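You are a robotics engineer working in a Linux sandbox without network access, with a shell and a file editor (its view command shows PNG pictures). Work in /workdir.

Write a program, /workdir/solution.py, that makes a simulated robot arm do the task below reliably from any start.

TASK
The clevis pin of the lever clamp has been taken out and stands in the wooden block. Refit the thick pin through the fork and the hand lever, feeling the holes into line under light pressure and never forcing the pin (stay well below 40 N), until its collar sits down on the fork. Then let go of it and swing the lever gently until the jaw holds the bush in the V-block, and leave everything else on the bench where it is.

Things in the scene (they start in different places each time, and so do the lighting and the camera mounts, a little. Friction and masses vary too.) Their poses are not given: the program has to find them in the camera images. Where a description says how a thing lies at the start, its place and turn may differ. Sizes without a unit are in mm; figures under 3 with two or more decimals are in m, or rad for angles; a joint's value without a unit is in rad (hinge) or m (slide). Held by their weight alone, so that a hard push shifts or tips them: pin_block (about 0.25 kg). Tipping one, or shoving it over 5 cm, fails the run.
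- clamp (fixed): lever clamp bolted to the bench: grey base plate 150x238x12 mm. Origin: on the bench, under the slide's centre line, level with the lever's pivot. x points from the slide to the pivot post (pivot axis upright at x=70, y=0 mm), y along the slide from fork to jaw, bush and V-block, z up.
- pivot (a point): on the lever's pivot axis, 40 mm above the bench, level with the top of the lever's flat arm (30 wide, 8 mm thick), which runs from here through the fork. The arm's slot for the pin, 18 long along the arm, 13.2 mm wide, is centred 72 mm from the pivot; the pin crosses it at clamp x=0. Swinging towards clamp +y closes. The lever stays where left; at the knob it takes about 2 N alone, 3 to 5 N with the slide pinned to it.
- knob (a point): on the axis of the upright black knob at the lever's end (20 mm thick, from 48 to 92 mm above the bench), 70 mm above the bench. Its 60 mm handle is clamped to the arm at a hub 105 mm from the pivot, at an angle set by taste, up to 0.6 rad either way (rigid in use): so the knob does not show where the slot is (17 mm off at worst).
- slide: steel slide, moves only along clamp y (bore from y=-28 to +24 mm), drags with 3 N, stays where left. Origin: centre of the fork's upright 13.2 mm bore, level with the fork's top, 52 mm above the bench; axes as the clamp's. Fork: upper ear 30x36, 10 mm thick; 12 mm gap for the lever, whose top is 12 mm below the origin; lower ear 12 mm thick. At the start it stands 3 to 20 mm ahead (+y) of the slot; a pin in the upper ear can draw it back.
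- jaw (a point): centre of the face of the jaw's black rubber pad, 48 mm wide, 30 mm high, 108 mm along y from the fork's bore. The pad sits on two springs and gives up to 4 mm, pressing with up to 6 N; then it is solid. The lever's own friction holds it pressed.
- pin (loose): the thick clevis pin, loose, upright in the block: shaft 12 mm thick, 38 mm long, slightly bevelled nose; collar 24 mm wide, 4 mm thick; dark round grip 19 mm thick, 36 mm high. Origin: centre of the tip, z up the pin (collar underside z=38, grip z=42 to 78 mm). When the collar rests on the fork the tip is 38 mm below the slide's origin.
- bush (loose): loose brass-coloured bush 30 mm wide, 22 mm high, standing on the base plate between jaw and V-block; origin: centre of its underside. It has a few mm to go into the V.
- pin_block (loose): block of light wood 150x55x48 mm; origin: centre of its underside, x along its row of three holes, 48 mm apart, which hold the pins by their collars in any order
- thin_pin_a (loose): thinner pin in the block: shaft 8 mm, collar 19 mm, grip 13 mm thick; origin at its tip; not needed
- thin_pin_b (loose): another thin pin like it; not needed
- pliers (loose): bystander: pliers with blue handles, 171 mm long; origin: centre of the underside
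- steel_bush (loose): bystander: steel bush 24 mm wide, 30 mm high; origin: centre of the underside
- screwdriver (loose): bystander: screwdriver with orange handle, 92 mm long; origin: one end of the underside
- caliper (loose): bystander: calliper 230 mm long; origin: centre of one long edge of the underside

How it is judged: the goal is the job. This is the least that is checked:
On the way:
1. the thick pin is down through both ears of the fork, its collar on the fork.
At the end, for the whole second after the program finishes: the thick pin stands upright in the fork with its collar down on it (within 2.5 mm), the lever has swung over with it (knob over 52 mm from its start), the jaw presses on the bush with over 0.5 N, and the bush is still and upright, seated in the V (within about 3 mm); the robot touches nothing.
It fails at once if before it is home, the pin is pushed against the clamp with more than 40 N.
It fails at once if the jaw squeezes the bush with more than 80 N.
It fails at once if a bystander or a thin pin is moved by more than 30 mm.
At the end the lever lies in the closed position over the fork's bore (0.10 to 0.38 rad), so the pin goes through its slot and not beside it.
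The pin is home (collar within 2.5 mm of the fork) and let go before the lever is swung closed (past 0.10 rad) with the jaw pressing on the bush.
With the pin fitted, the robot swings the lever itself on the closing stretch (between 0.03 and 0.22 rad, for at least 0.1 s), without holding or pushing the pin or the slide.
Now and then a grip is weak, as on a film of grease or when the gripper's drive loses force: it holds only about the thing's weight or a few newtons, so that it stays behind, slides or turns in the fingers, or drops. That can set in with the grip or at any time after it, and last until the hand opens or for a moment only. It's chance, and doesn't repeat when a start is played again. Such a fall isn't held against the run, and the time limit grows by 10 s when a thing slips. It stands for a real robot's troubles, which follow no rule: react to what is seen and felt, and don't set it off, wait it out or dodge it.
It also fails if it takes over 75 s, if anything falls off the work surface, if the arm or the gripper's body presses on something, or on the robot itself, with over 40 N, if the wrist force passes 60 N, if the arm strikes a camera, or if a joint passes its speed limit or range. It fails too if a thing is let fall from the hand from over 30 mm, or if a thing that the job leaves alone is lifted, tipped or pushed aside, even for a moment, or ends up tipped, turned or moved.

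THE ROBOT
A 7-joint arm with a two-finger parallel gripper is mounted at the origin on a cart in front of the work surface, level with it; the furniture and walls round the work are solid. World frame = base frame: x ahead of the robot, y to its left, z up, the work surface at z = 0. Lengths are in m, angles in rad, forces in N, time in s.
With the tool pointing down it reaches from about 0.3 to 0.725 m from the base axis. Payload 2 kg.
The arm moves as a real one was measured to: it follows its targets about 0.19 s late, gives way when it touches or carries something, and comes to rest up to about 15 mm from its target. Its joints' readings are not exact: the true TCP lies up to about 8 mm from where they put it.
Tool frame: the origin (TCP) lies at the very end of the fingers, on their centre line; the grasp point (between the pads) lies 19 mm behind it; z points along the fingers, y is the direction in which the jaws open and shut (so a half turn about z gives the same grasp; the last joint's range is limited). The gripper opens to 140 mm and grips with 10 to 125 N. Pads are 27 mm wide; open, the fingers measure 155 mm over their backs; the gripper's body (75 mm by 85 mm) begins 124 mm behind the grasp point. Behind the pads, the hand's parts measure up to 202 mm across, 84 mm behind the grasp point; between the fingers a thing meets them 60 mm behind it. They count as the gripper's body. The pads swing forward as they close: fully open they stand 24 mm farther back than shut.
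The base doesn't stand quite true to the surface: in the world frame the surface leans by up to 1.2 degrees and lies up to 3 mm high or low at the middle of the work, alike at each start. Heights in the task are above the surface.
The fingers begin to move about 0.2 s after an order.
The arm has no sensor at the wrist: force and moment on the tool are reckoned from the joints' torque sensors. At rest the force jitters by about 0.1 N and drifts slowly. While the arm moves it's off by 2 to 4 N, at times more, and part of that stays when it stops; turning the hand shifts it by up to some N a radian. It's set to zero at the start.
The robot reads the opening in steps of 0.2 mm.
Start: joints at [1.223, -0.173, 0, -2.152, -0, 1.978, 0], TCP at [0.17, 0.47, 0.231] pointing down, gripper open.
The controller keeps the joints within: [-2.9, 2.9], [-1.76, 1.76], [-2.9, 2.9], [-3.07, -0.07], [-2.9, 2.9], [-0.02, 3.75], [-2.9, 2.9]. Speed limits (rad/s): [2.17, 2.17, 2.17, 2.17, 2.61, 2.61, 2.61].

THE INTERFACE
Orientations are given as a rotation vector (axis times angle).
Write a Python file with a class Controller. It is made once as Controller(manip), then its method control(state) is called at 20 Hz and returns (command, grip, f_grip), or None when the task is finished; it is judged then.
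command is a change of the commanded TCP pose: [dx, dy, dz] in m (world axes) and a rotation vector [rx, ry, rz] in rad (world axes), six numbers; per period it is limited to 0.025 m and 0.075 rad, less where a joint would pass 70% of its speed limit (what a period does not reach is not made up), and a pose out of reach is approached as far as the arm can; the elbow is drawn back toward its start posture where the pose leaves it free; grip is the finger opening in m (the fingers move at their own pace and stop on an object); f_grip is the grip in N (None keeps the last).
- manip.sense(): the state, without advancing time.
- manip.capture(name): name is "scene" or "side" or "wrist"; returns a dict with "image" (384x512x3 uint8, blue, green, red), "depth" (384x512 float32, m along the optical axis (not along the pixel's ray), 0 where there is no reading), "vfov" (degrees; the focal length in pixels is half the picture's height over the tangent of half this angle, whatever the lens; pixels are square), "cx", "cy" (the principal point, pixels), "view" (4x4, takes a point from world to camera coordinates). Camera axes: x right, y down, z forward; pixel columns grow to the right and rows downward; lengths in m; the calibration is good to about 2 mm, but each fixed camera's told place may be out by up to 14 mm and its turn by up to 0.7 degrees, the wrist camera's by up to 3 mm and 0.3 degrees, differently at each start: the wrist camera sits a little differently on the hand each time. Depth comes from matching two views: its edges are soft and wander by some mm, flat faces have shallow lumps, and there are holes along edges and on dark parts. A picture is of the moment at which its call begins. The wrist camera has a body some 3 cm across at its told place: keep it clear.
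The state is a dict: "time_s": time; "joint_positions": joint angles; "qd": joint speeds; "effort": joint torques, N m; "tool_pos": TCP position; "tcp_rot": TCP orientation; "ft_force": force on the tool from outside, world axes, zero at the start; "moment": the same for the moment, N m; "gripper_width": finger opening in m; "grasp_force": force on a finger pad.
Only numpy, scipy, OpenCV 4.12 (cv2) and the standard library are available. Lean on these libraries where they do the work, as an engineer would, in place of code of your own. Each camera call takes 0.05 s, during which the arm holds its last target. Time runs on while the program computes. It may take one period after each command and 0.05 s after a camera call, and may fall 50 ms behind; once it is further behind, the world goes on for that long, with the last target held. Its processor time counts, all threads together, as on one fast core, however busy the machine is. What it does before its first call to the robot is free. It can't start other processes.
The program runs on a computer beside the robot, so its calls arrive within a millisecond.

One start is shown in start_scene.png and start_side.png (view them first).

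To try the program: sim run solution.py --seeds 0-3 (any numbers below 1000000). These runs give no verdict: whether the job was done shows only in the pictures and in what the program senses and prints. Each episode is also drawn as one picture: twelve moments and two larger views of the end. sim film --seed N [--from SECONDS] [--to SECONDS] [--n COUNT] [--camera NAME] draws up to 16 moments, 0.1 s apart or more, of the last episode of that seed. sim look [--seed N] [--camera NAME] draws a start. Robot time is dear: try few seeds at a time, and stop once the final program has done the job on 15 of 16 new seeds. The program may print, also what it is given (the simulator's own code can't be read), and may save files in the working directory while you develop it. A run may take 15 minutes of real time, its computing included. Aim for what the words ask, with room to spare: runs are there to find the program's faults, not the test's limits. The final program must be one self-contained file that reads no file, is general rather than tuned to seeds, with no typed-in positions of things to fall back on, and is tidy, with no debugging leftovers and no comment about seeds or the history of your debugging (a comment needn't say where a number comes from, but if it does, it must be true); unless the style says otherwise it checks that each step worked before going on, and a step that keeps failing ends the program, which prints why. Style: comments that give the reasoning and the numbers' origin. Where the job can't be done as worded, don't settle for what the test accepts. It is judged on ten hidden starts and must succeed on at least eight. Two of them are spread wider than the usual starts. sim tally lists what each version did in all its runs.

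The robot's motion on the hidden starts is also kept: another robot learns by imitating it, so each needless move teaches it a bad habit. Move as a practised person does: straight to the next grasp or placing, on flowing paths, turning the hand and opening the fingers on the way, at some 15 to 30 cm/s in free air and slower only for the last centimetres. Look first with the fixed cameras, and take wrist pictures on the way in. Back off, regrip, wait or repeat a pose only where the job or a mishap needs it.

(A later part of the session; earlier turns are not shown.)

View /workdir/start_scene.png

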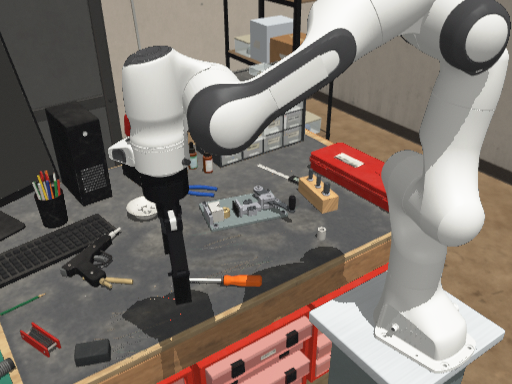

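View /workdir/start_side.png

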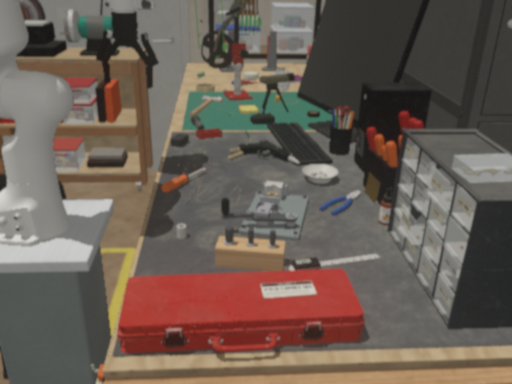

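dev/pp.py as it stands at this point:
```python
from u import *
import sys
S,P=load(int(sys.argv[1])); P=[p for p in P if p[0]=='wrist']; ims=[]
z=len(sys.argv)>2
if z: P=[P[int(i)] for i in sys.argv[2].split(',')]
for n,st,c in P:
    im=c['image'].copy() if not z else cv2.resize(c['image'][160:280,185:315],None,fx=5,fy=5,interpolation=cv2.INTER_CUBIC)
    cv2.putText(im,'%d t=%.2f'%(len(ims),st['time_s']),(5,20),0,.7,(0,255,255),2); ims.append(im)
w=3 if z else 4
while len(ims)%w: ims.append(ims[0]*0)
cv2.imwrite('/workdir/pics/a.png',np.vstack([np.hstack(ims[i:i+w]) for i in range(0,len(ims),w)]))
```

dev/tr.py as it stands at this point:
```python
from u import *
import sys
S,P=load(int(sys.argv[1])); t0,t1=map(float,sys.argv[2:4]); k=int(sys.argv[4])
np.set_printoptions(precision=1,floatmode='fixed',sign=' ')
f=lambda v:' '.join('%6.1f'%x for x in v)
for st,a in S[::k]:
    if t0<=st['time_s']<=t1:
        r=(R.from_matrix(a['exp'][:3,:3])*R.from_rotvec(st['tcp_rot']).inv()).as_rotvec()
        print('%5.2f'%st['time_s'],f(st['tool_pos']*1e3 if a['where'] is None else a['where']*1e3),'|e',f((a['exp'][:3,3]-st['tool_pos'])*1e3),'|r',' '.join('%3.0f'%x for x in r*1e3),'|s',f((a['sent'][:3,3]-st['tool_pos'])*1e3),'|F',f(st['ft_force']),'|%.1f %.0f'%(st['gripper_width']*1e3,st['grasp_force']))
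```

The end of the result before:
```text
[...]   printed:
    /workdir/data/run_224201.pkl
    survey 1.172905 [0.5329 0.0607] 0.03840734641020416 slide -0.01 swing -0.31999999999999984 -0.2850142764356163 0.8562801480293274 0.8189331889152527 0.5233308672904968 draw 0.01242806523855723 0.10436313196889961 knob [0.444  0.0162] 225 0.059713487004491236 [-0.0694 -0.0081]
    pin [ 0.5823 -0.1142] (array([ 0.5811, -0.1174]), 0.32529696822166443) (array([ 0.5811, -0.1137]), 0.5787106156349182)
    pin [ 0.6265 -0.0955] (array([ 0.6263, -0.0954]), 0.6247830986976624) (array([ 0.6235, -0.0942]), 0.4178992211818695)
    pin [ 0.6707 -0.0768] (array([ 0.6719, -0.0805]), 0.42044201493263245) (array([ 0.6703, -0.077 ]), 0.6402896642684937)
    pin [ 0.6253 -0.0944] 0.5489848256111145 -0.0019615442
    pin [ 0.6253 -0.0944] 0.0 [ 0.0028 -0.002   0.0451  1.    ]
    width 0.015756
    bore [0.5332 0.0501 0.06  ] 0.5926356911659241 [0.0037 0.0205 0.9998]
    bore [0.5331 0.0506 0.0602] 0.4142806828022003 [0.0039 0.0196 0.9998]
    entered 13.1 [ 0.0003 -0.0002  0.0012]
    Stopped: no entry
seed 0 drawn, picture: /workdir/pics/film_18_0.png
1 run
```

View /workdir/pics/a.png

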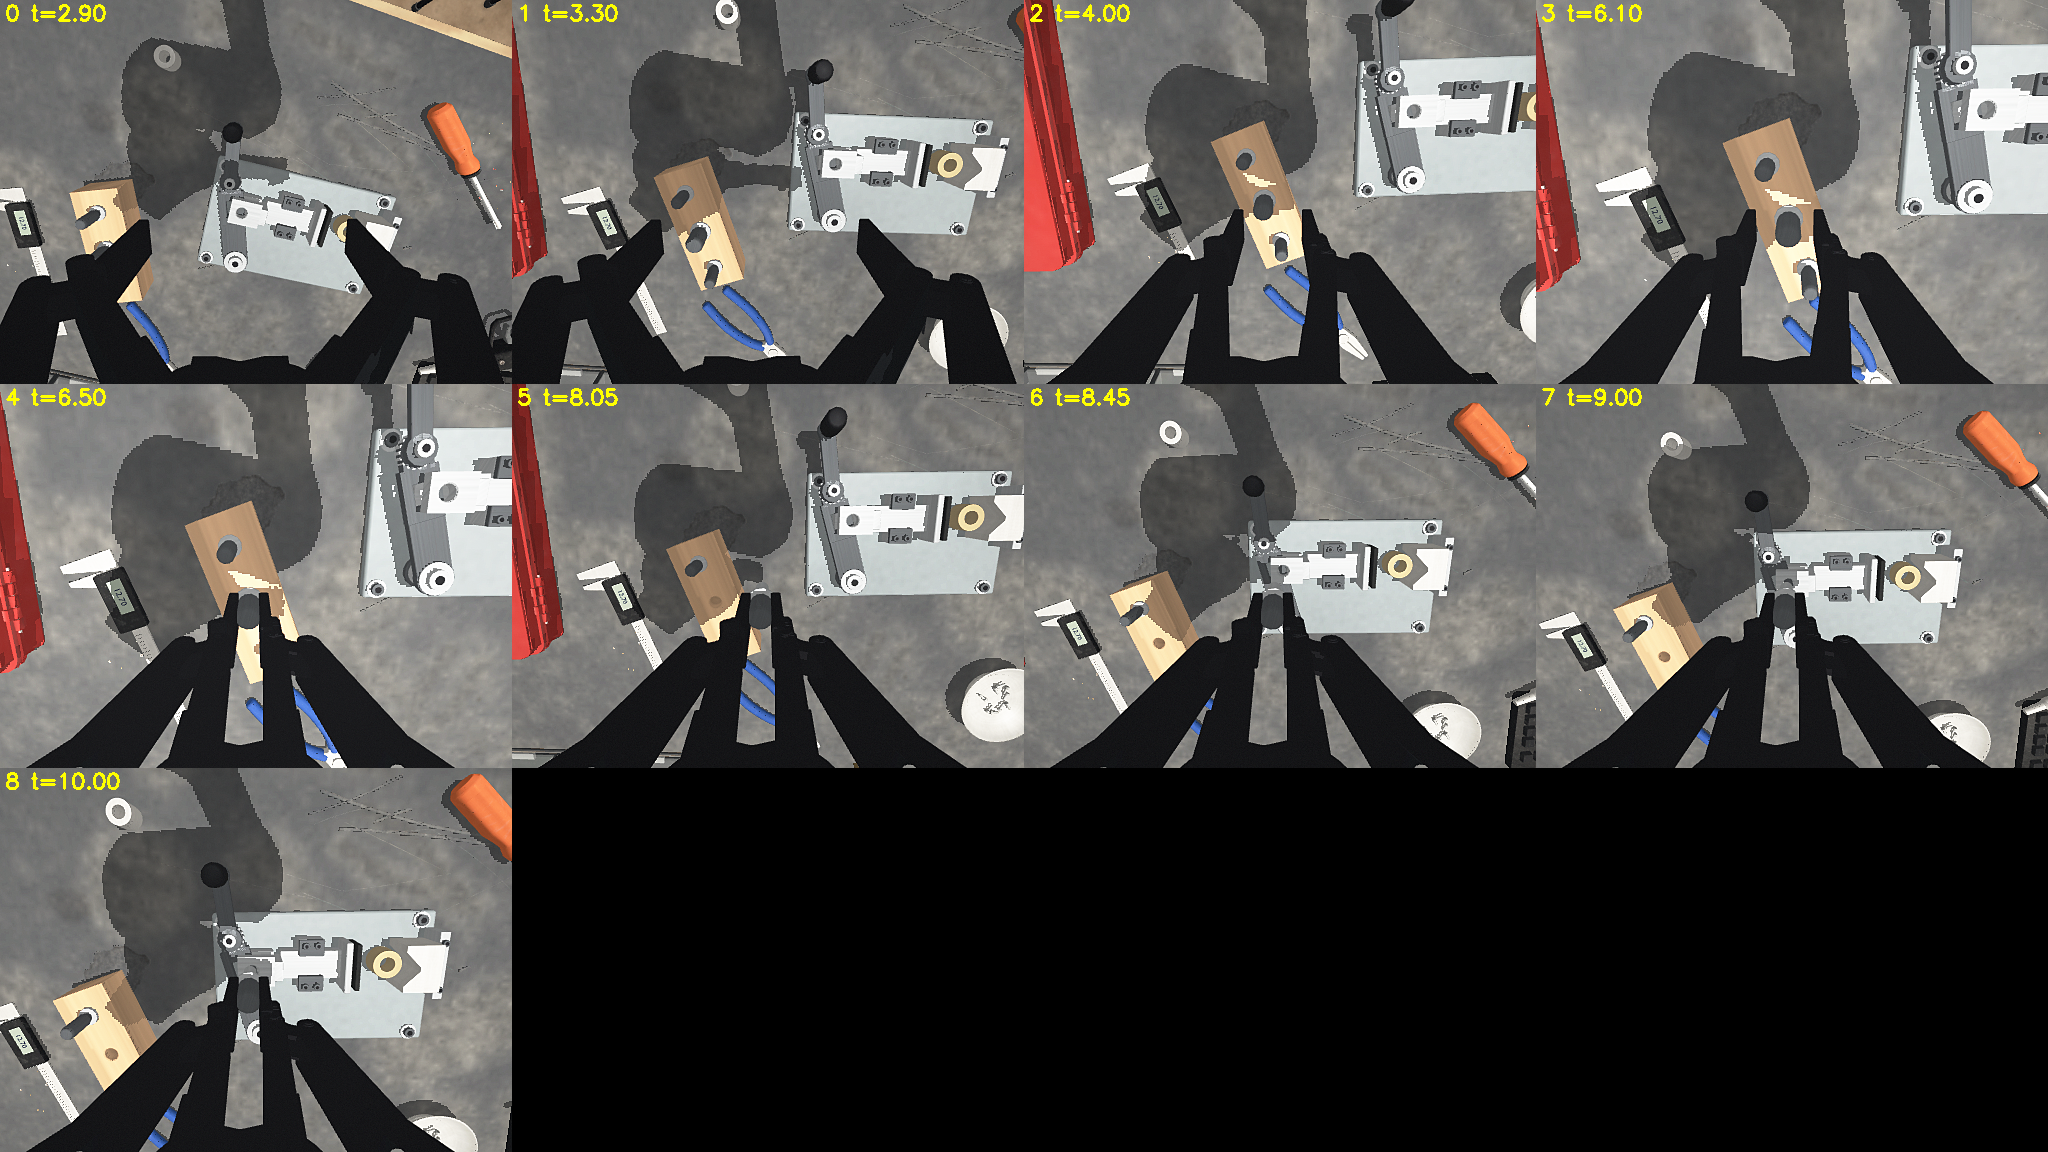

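```bash
cd /workdir/dev; python3 pp.py -1 3,4,5,6,7,8; python3 tr.py -1 2.5 14 2
```

View /workdir/pics/a.png

```text
 2.50  429.1  139.0  179.1 |e   11.2  -11.1   -1.3 |r  -8   6 -23 |s   55.7  -51.3   -7.4 |F    3.9   -2.4   -3.0 |139.9 0
 2.60  448.3  116.5  176.5 |e    9.3  -10.4   -2.2 |r   0   9 -26 |s   53.5  -50.0   -8.8 |F    3.8   -2.3   -2.2 |139.9 0
 2.70  466.9   93.5  173.8 |e    7.9   -9.2   -2.8 |r   8   9 -28 |s   51.1  -47.3  -10.5 |F    3.1   -3.2   -2.4 |139.9 0
 2.80  483.9   72.1  170.4 |e    8.1   -9.6   -2.8 |r   8   7 -27 |s   50.9  -47.0  -11.2 |F    4.1   -4.1   -1.1 |139.9 0
 2.90  500.1   51.5  166.5 |e    9.2  -10.8   -2.2 |r   4   3 -26 |s   52.7  -48.4  -10.9 |F    5.2   -3.1   -0.9 |139.9 0
 3.05  523.1   21.5  160.5 |e   14.5  -16.4   -1.7 |r   2   0 -38 |s   55.8  -51.0   -9.2 |F    7.9   -4.4   -2.3 |139.9 0
 3.15  537.0    4.9  157.3 |e   16.2  -19.7   -1.6 |r   1  -0 -41 |s   58.2  -55.2   -8.9 |F    3.1   -3.7   -2.2 |139.9 0
 3.25  556.3  -15.7  155.4 |e   11.7  -17.8   -2.6 |r  -2   7 -25 |s   51.6  -51.6   -9.9 |F    4.6   -4.1    0.3 |139.9 0
 3.40  586.2  -51.9  151.0 |e    1.6   -6.5   -2.0 |r   4  19  -9 |s   29.0  -25.6   -7.5 |F    3.6   -5.3    0.0 |139.9 0
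 3.50  599.2  -70.3  146.1 |e   -3.3    1.5    1.2 |r  11  19  -5 |s   17.8   -9.9   -2.9 |F    4.1   -4.5   -0.5 |139.9 0
 3.60  606.7  -80.7  141.8 |e   -4.8    4.8    3.6 |r  13  11   1 |s   12.1   -0.0   -1.1 |F    4.5   -6.9   -2.7 |139.9 0
 3.70  611.6  -84.7  139.5 |e   -4.9    4.1    2.7 |r  11   4   6 |s   10.0    3.0   -4.9 |F    4.8   -5.5   -2.2 |117.6 0
 3.80  615.5  -85.2  137.7 |e   -4.1    0.9   -0.7 |r   6   3   8 |s    9.5    1.4  -11.3 |F    4.5   -6.2   -1.1 |92.7 0
 3.90  617.8  -84.2  134.5 |e   -1.7   -3.0   -4.0 |r   1   2   7 |s    9.6   -3.3  -16.2 |F    4.6   -5.7   -0.5 |67.7 0
 4.00  618.6  -83.5  129.0 |e    1.7   -6.1   -4.7 |r  -4  -4   4 |s   12.1   -7.9  -15.4 |F    3.3   -3.4    0.3 |45.7 0
 4.15  618.5  -85.5  118.5 |e    5.9   -6.4   -0.5 |r  -9 -16   1 |s   15.3   -8.2   -3.4 |F    5.1   -3.4   -0.9 |44.9 0
 4.25  620.2  -88.0  113.7 |e    5.5   -4.5    2.0 |r  -9 -18   2 |s   15.1   -6.7    1.2 |F    6.8   -5.1   -1.0 |44.9 0
 4.35  623.5  -89.6  112.1 |e    2.9   -3.3    0.9 |r -10 -12   4 |s   12.7   -6.7   -1.5 |F    4.0   -5.8   -4.1 |44.9 0
 4.45  626.0  -90.1  112.2 |e    0.6   -3.2   -3.8 |r -12  -5   5 |s    9.8   -8.3  -12.9 |F    4.6   -5.4   -2.8 |44.9 0
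 4.55  627.6  -90.9  111.2 |e   -1.0   -2.7   -9.8 |r -11  -1   3 |s    7.0   -8.4  -26.6 |F    4.3   -5.3   -0.2 |44.9 0
 4.65  629.3  -92.4  106.1 |e   -2.9   -1.6  -13.7 |r  -9   1   2 |s    4.0   -7.4  -34.1 |F    3.4   -5.8   -0.3 |44.9 0
 4.75  630.2  -94.0   94.8 |e   -3.9   -0.4  -11.7 |r  -6   1   1 |s    1.6   -6.1  -31.8 |F    5.0   -5.9   -1.2 |44.9 0
 4.85  629.5  -95.2   80.1 |e   -3.4    0.5   -4.8 |r  -3  -3   0 |s    0.0   -4.3  -20.2 |F    4.8   -5.9   -1.4 |44.9 0
 4.95  628.1  -96.0   66.6 |e   -2.1    1.1    3.4 |r  -1  -6  -1 |s    1.3   -2.8   -3.1 |F    4.4   -4.5   -3.5 |44.9 0
 5.05  626.6  -96.2   58.4 |e   -0.7    1.2    8.5 |r   0  -9  -3 |s    2.9   -2.2    7.1 |F    4.9   -5.2   -1.9 |44.9 0
 5.15  626.6  -96.1   57.0 |e   -0.7    1.1    8.2 |r   0  -7  -5 |s    2.7   -1.9   10.4 |F    4.0   -5.9   -0.5 |44.9 0
 5.25  627.8  -96.1   58.0 |e   -1.9    1.0    6.3 |r  -0  -4  -7 |s    0.5   -1.3   11.2 |F    3.6   -6.5   -0.2 |44.9 0
 5.35  628.6  -96.0   59.9 |e   -2.7    0.9    3.9 |r  -1  -1 -10 |s   -1.9   -0.8   10.6 |F    4.0   -4.8   -1.0 |44.9 0
 5.45  629.6  -95.9   62.3 |e   -3.7    0.8    1.4 |r  -1   3 -11 |s   -5.3   -0.3    8.4 |F    4.3   -6.0   -0.3 |44.9 0
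 5.55  630.2  -95.7   64.3 |e   -4.3    0.6   -0.8 |r   0   6  -9 |s   -7.8   -0.1    5.2 |F    5.0   -5.4   -1.0 |44.9 0
 5.65  629.3  -95.2   65.2 |e   -3.4    0.1   -1.7 |r   0   6  -7 |s   -8.5   -0.6    2.9 |F    4.1   -5.5   -1.2 |44.9 0
 5.75  627.3  -94.5   64.8 |e   -1.5   -0.6   -1.3 |r  -0   3  -5 |s   -6.6   -2.0    2.6 |F    5.6   -5.6   -0.6 |44.9 0
 5.85  625.1  -94.2   63.5 |e    0.8   -1.0   -0.1 |r  -1  -0  -4 |s   -3.1   -3.2    4.2 |F    5.1   -3.7   -1.8 |44.9 0
 5.95  623.6  -94.5   62.4 |e    2.3   -0.7    1.1 |r  -1  -3  -3 |s    0.3   -3.4    6.6 |F    5.7   -5.6   -2.0 |44.9 0
 6.05  623.2  -95.1   62.1 |e    2.6   -0.0    1.4 |r  -1  -4  -3 |s    2.1   -2.6    7.8 |F    5.1   -4.7   -1.5 |44.9 0
 6.20  623.4  -95.7   62.7 |e    2.5    0.6    0.8 |r  -2  -3  -2 |s    1.3   -1.9    6.9 |F    6.0   -4.6   -2.0 |44.9 0
 6.30  623.7  -95.6   63.4 |e    2.2    0.4    0.0 |r  -2  -2  -1 |s    1.0   -2.0    6.2 |F    5.6   -4.4   -2.3 |44.9 0
 6.40  623.9  -95.2   63.8 |e    2.0    0.0   -0.4 |r  -2  -1  -2 |s    0.8   -2.4    5.8 |F    6.1   -4.4   -1.8 |35.1 0
 6.50  624.2  -94.5   64.4 |e    1.6   -0.6   -0.9 |r  -2  -0  -3 |s    0.5   -3.1    5.3 |F    4.8   -5.2   -1.1 |15.8 59
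 6.65  624.3  -94.4   64.6 |e    1.5   -0.7   -1.2 |r  -2   0  -3 |s    2.5   -4.4    3.3 |F    5.2   -4.7   -1.6 |15.8 59
 6.75  624.2  -94.8   64.5 |e    1.7   -0.4   -0.6 |r  -2  -0  -2 |s    3.7   -4.3    5.1 |F    4.7   -3.7   -1.8 |15.8 59
 6.85  624.1  -94.8   64.4 |e    1.8   -0.3    1.7 |r  -2  -0  -1 |s    4.8   -4.4   13.3 |F    4.4   -3.7   -2.6 |15.8 59
 6.95  624.2  -94.8   64.4 |e    1.7   -0.1    7.2 |r  -2  -0  -1 |s    5.7   -4.3   30.3 |F    3.5   -3.4   -2.4 |15.8 59
 7.05  626.4  -94.9   66.6 |e   -0.4    0.1   15.0 |r  -1   4  -1 |s    3.0   -3.8   48.8 |F    2.6   -4.8   -3.7 |15.8 59
 7.15  629.3  -95.7   75.3 |e   -3.2    1.2   20.4 |r   2   8  -2 |s   -0.8   -2.2   61.6 |F    3.2   -5.2   -2.2 |15.8 59
 7.25  630.8  -95.8   92.2 |e   -4.6    1.6   19.6 |r   2   8  -2 |s   -3.2   -1.3   63.0 |F    5.0   -6.3   -5.7 |15.8 59
 7.35  632.2  -95.4  115.1 |e   -5.9    1.5   12.1 |r   1  10  -1 |s   -6.7   -0.8   51.7 |F    5.0   -5.8   -2.0 |15.8 59
 7.45  633.1  -94.5  138.9 |e   -6.9    1.2    0.9 |r  -1  14  -1 |s  -10.5    0.4   29.6 |F    6.3   -7.1   -2.9 |15.8 59
 7.55  631.8  -93.4  157.1 |e   -6.5    1.8   -8.9 |r  -2  16  -1 |s  -13.2    5.0    9.7 |F    5.3   -3.2    0.1 |15.8 59
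 7.65  629.0  -91.5  165.6 |e   -6.5    4.3  -12.6 |r  -2  14  -0 |s  -18.4   14.7   -1.0 |F    5.7   -4.7   -0.8 |15.8 59
 7.75  626.7  -87.5  166.1 |e   -9.7    8.6  -10.6 |r  -1   8   1 |s  -28.7   28.5   -3.3 |F    6.5   -4.9   -1.5 |15.8 59
 7.85  621.6  -79.1  161.4 |e  -13.2   12.8   -4.8 |r  -3  -4   2 |s  -39.7   42.6    0.6 |F    7.1   -6.1   -0.6 |15.8 59
 7.95  610.8  -64.6  155.7 |e  -13.6   15.2    1.2 |r  -5 -21   3 |s  -45.9   52.8    6.8 |F    3.8   -6.5   -1.8 |15.8 59
 8.05  597.8  -44.0  152.7 |e  -13.7   14.1    4.2 |r  -6 -29   4 |s  -49.3   55.1   11.1 |F    6.9   -5.0   -2.3 |15.8 59
 8.20  575.3   -6.4  154.4 |e  -13.0    8.9    2.0 |r  -3 -26  -2 |s  -45.1   40.6    9.7 |F    4.1   -4.3   -0.8 |15.8 59
 8.30  560.4   14.8  157.8 |e   -8.8    3.8   -1.6 |r  -1 -20  -3 |s  -38.0   27.1    4.8 |F    4.6   -4.8   -0.9 |15.8 59
 8.40  544.4   33.9  159.9 |e   -1.2   -2.7   -3.9 |r  -1 -14  -3 |s  -23.3   10.8    1.4 |F    2.7   -2.4   -1.4 |15.8 59
 8.55  525.9   49.6  160.4 |e    9.4   -6.7   -4.6 |r   2  -5  -3 |s   -2.7   -5.6    0.1 |F    3.4   -2.0   -1.4 |15.8 59
 8.65  520.3   50.9  159.7 |e   12.6   -4.4   -4.1 |r   2  -3  -1 |s    4.9   -7.3   -1.1 |F    3.3   -5.5   -1.3 |15.8 59
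 8.75  519.2   50.2  158.6 |e   12.3   -1.8   -4.6 |r   2  -1  -0 |s    8.0   -7.1   -7.0 |F    4.7   -4.6   -2.3 |15.8 59
 8.85  519.9   49.5  157.6 |e   11.2   -0.3   -7.8 |r   2   1   1 |s    9.2   -6.8  -16.9 |F    4.4   -4.4   -1.0 |15.8 59
 8.95  521.2   48.9  154.5 |e    9.6    0.5  -10.8 |r   1   5   3 |s    9.3   -6.2  -22.3 |F    2.9   -6.0   -0.2 |15.8 59
 9.10  522.9   48.3  142.5 |e    7.8    1.1   -6.7 |r   0   5   4 |s   10.6   -4.9  -12.4 |F    3.8   -5.6   -2.6 |15.8 59
 9.20  523.5   48.2  134.0 |e    7.2    1.2   -0.9 |r   0  -0   4 |s   11.9   -4.2   -4.3 |F    5.1   -5.8   -0.4 |15.8 59
 9.30  524.4   48.4  128.2 |e    6.3    1.0    2.3 |r   1  -3   3 |s   12.4   -3.8   -1.1 |F    5.0   -5.2   -0.5 |15.8 59
 9.40  525.5   48.5  125.6 |e    5.1    0.9    1.3 |r   1  -2   3 |s   12.8   -3.4   -3.7 |F    5.2   -4.6   -2.1 |15.8 59
 9.50  527.0   48.7  124.5 |e    3.6    0.7   -2.0 |r   0   1   3 |s   13.2   -2.9   -7.3 |F    5.5   -5.0   -2.5 |15.8 59
 9.60  528.6   49.0  122.5 |e    2.0    0.5   -3.9 |r   0   3   3 |s   12.0   -2.8   -8.3 |F    4.1   -6.0   -1.0 |15.8 59
 9.70  529.7   49.2  118.8 |e    0.8    0.3   -2.6 |r  -0   3   3 |s   11.0   -2.7   -5.4 |F    4.6   -7.4   -1.6 |15.8 59
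 9.80  530.1   49.3  114.5 |e    0.4    0.2    0.3 |r   0   1   3 |s   10.9   -2.6    0.3 |F    5.0   -6.6   -1.1 |15.8 59
 9.90  530.2   49.3  111.4 |e    0.3    0.2    2.6 |r   0  -2   2 |s   11.1   -2.5    5.6 |F    4.6   -6.3    0.0 |15.8 59
10.00  530.7   49.4  110.9 |e   -0.2    0.1    2.7 |r   0  -2   2 |s   10.3   -2.4    7.7 |F    4.1   -7.3   -0.0 |15.8 59
10.15    2.9    0.2    7.7 |e   -2.7   -0.1   -0.1 |r  -0   3   2 |s    4.9   -2.9    2.2 |F    5.9   -4.2    0.7 |15.8 59
10.25    3.7    0.2    8.3 |e   -3.5   -0.2   -1.8 |r  -0   4   2 |s    2.0   -3.3   -0.5 |F    5.0   -5.5   -0.8 |15.8 59
10.35    3.7    0.2    8.3 |e   -3.4   -0.2   -3.2 |r  -0   4   2 |s    0.5   -3.5   -2.4 |F    5.3   -5.8   -0.7 |15.8 59
10.45    3.0    0.2    7.8 |e   -2.8   -0.2   -4.4 |r  -0   3   2 |s    0.1   -3.7   -3.9 |F    5.4   -4.7   -1.2 |15.8 59
10.55    1.2    0.0    6.4 |e   -1.2   -0.1   -4.8 |r   0  -0   2 |s    1.5   -3.6   -4.5 |F    4.4   -4.5   -0.9 |15.8 59
10.65   -0.9   -0.2    4.5 |e    0.8    0.1   -4.9 |r   1  -4   2 |s    4.7   -3.1   -4.7 |F    5.6   -5.5   -0.6 |15.8 59
10.75   -1.9   -0.2    2.7 |e    1.7    0.2   -5.1 |r   1  -4   2 |s    6.8   -2.8   -4.9 |F    4.6   -4.9   -0.3 |15.8 59
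10.85   -1.3   -0.2    1.5 |e    1.2    0.1   -5.9 |r   1  -1   2 |s    6.8   -2.8   -5.7 |F    4.2   -4.4    2.4 |15.8 59
10.95   -0.2   -0.1    1.5 |e    0.3   -0.0   -7.8 |r   0   1   2 |s    5.8   -3.0   -7.3 |F    4.0   -4.3    2.0 |15.8 59
11.05    0.1   -0.1    1.5 |e   -0.1   -0.1   -9.5 |r   0   2   1 |s    5.4   -3.1   -8.7 |F    4.0   -4.5    2.9 |15.8 59
11.15    0.2   -0.1    1.4 |e   -0.1   -0.1  -11.1 |r   0   2   1 |s    5.3   -3.2  -10.0 |F    3.5   -4.6    3.6 |15.8 60
11.25    0.2   -0.1    1.4 |e   -0.2   -0.2  -12.5 |r   0   2   1 |s    5.2   -3.3  -11.1 |F    3.2   -4.7    4.3 |15.8 60
11.35    0.2   -0.1    1.4 |e   -0.2   -0.2  -13.7 |r   0   2   1 |s    5.1   -3.3  -12.0 |F    2.8   -4.6    4.8 |15.8 60
11.45    0.3   -0.1    1.3 |e   -0.2   -0.2  -14.8 |r   0   2   1 |s    5.0   -3.4  -12.7 |F    2.8   -4.7    5.3 |15.8 60
11.55    0.3   -0.1    1.3 |e   -0.2   -0.2  -15.7 |r   0   2   1 |s    4.9   -3.5  -13.3 |F    2.7   -4.6    5.8 |15.8 60
11.65    0.3   -0.1    1.3 |e   -0.2   -0.2  -16.4 |r   0   2   1 |s    4.8   -3.6  -13.8 |F    2.6   -4.6    6.3 |15.8 60
11.75    0.3   -0.1    1.3 |e   -0.3   -0.3  -17.0 |r   0   2   1 |s    4.7   -3.7  -14.1 |F    2.7   -4.6    6.5 |15.8 60
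11.85    0.3   -0.1    1.3 |e   -0.3   -0.3  -17.5 |r   0   2   1 |s    4.7   -3.7  -14.4 |F    2.7   -4.5    6.7 |15.8 60
11.95    0.3   -0.1    1.3 |e   -0.3   -0.3  -17.9 |r   0   2   1 |s    4.6   -3.8  -14.7 |F    2.9   -4.5    6.8 |15.8 60
12.05    0.3   -0.1    1.3 |e   -0.3   -0.3  -18.2 |r   0   2   1 |s    4.5   -3.8  -14.9 |F    2.7   -4.5    6.9 |15.8 60
12.15    0.3   -0.1    1.3 |e   -0.3   -0.2  -18.4 |r   0   2   2 |s    4.5   -3.9  -15.0 |F    2.9   -4.4    7.0 |15.8 60
12.25    0.3   -0.1    1.2 |e   -0.3   -0.2  -18.6 |r   0   2   2 |s    4.4   -4.0  -15.1 |F    2.8   -4.3    7.2 |15.8 60
12.35    0.3   -0.1    1.2 |e   -0.3   -0.2  -18.8 |r   0   2   2 |s    4.4   -4.0  -15.2 |F    2.8   -4.2    7.3 |15.8 60
12.45    0.3   -0.1    1.2 |e   -0.2   -0.2  -18.9 |r   0   2   2 |s    4.3   -4.1  -15.3 |F    2.7   -4.2    7.3 |15.8 60
12.55    0.3   -0.1    1.2 |e   -0.2   -0.2  -19.0 |r   0   2   2 |s    4.3   -4.1  -15.3 |F    2.8   -4.1    7.4 |15.8 60
12.65    0.3   -0.1    1.2 |e   -0.2   -0.2  -19.1 |r   0   2   2 |s    4.2   -4.2  -15.3 |F    2.9   -4.0    7.5 |15.8 60
12.75    0.3   -0.1    1.2 |e   -0.2   -0.2  -19.1 |r   0   2   2 |s    4.1   -4.2  -15.3 |F    2.8   -3.9    7.6 |15.8 60
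12.85    0.3   -0.2    1.2 |e   -0.2   -0.2  -19.1 |r   0   2   2 |s    4.1   -4.3  -15.3 |F    2.9   -3.9    7.5 |15.8 60
12.95    0.3   -0.2    1.2 |e   -0.2   -0.2  -19.1 |r   0   2   2 |s    4.0   -4.3  -15.3 |F    2.9   -3.9    7.6 |15.8 60
13.05    0.3   -0.2    1.2 |e   -0.2   -0.2  -19.1 |r   0   2   2 |s    4.0   -4.4  -15.3 |F    3.0   -3.9    7.6 |15.8 60
```

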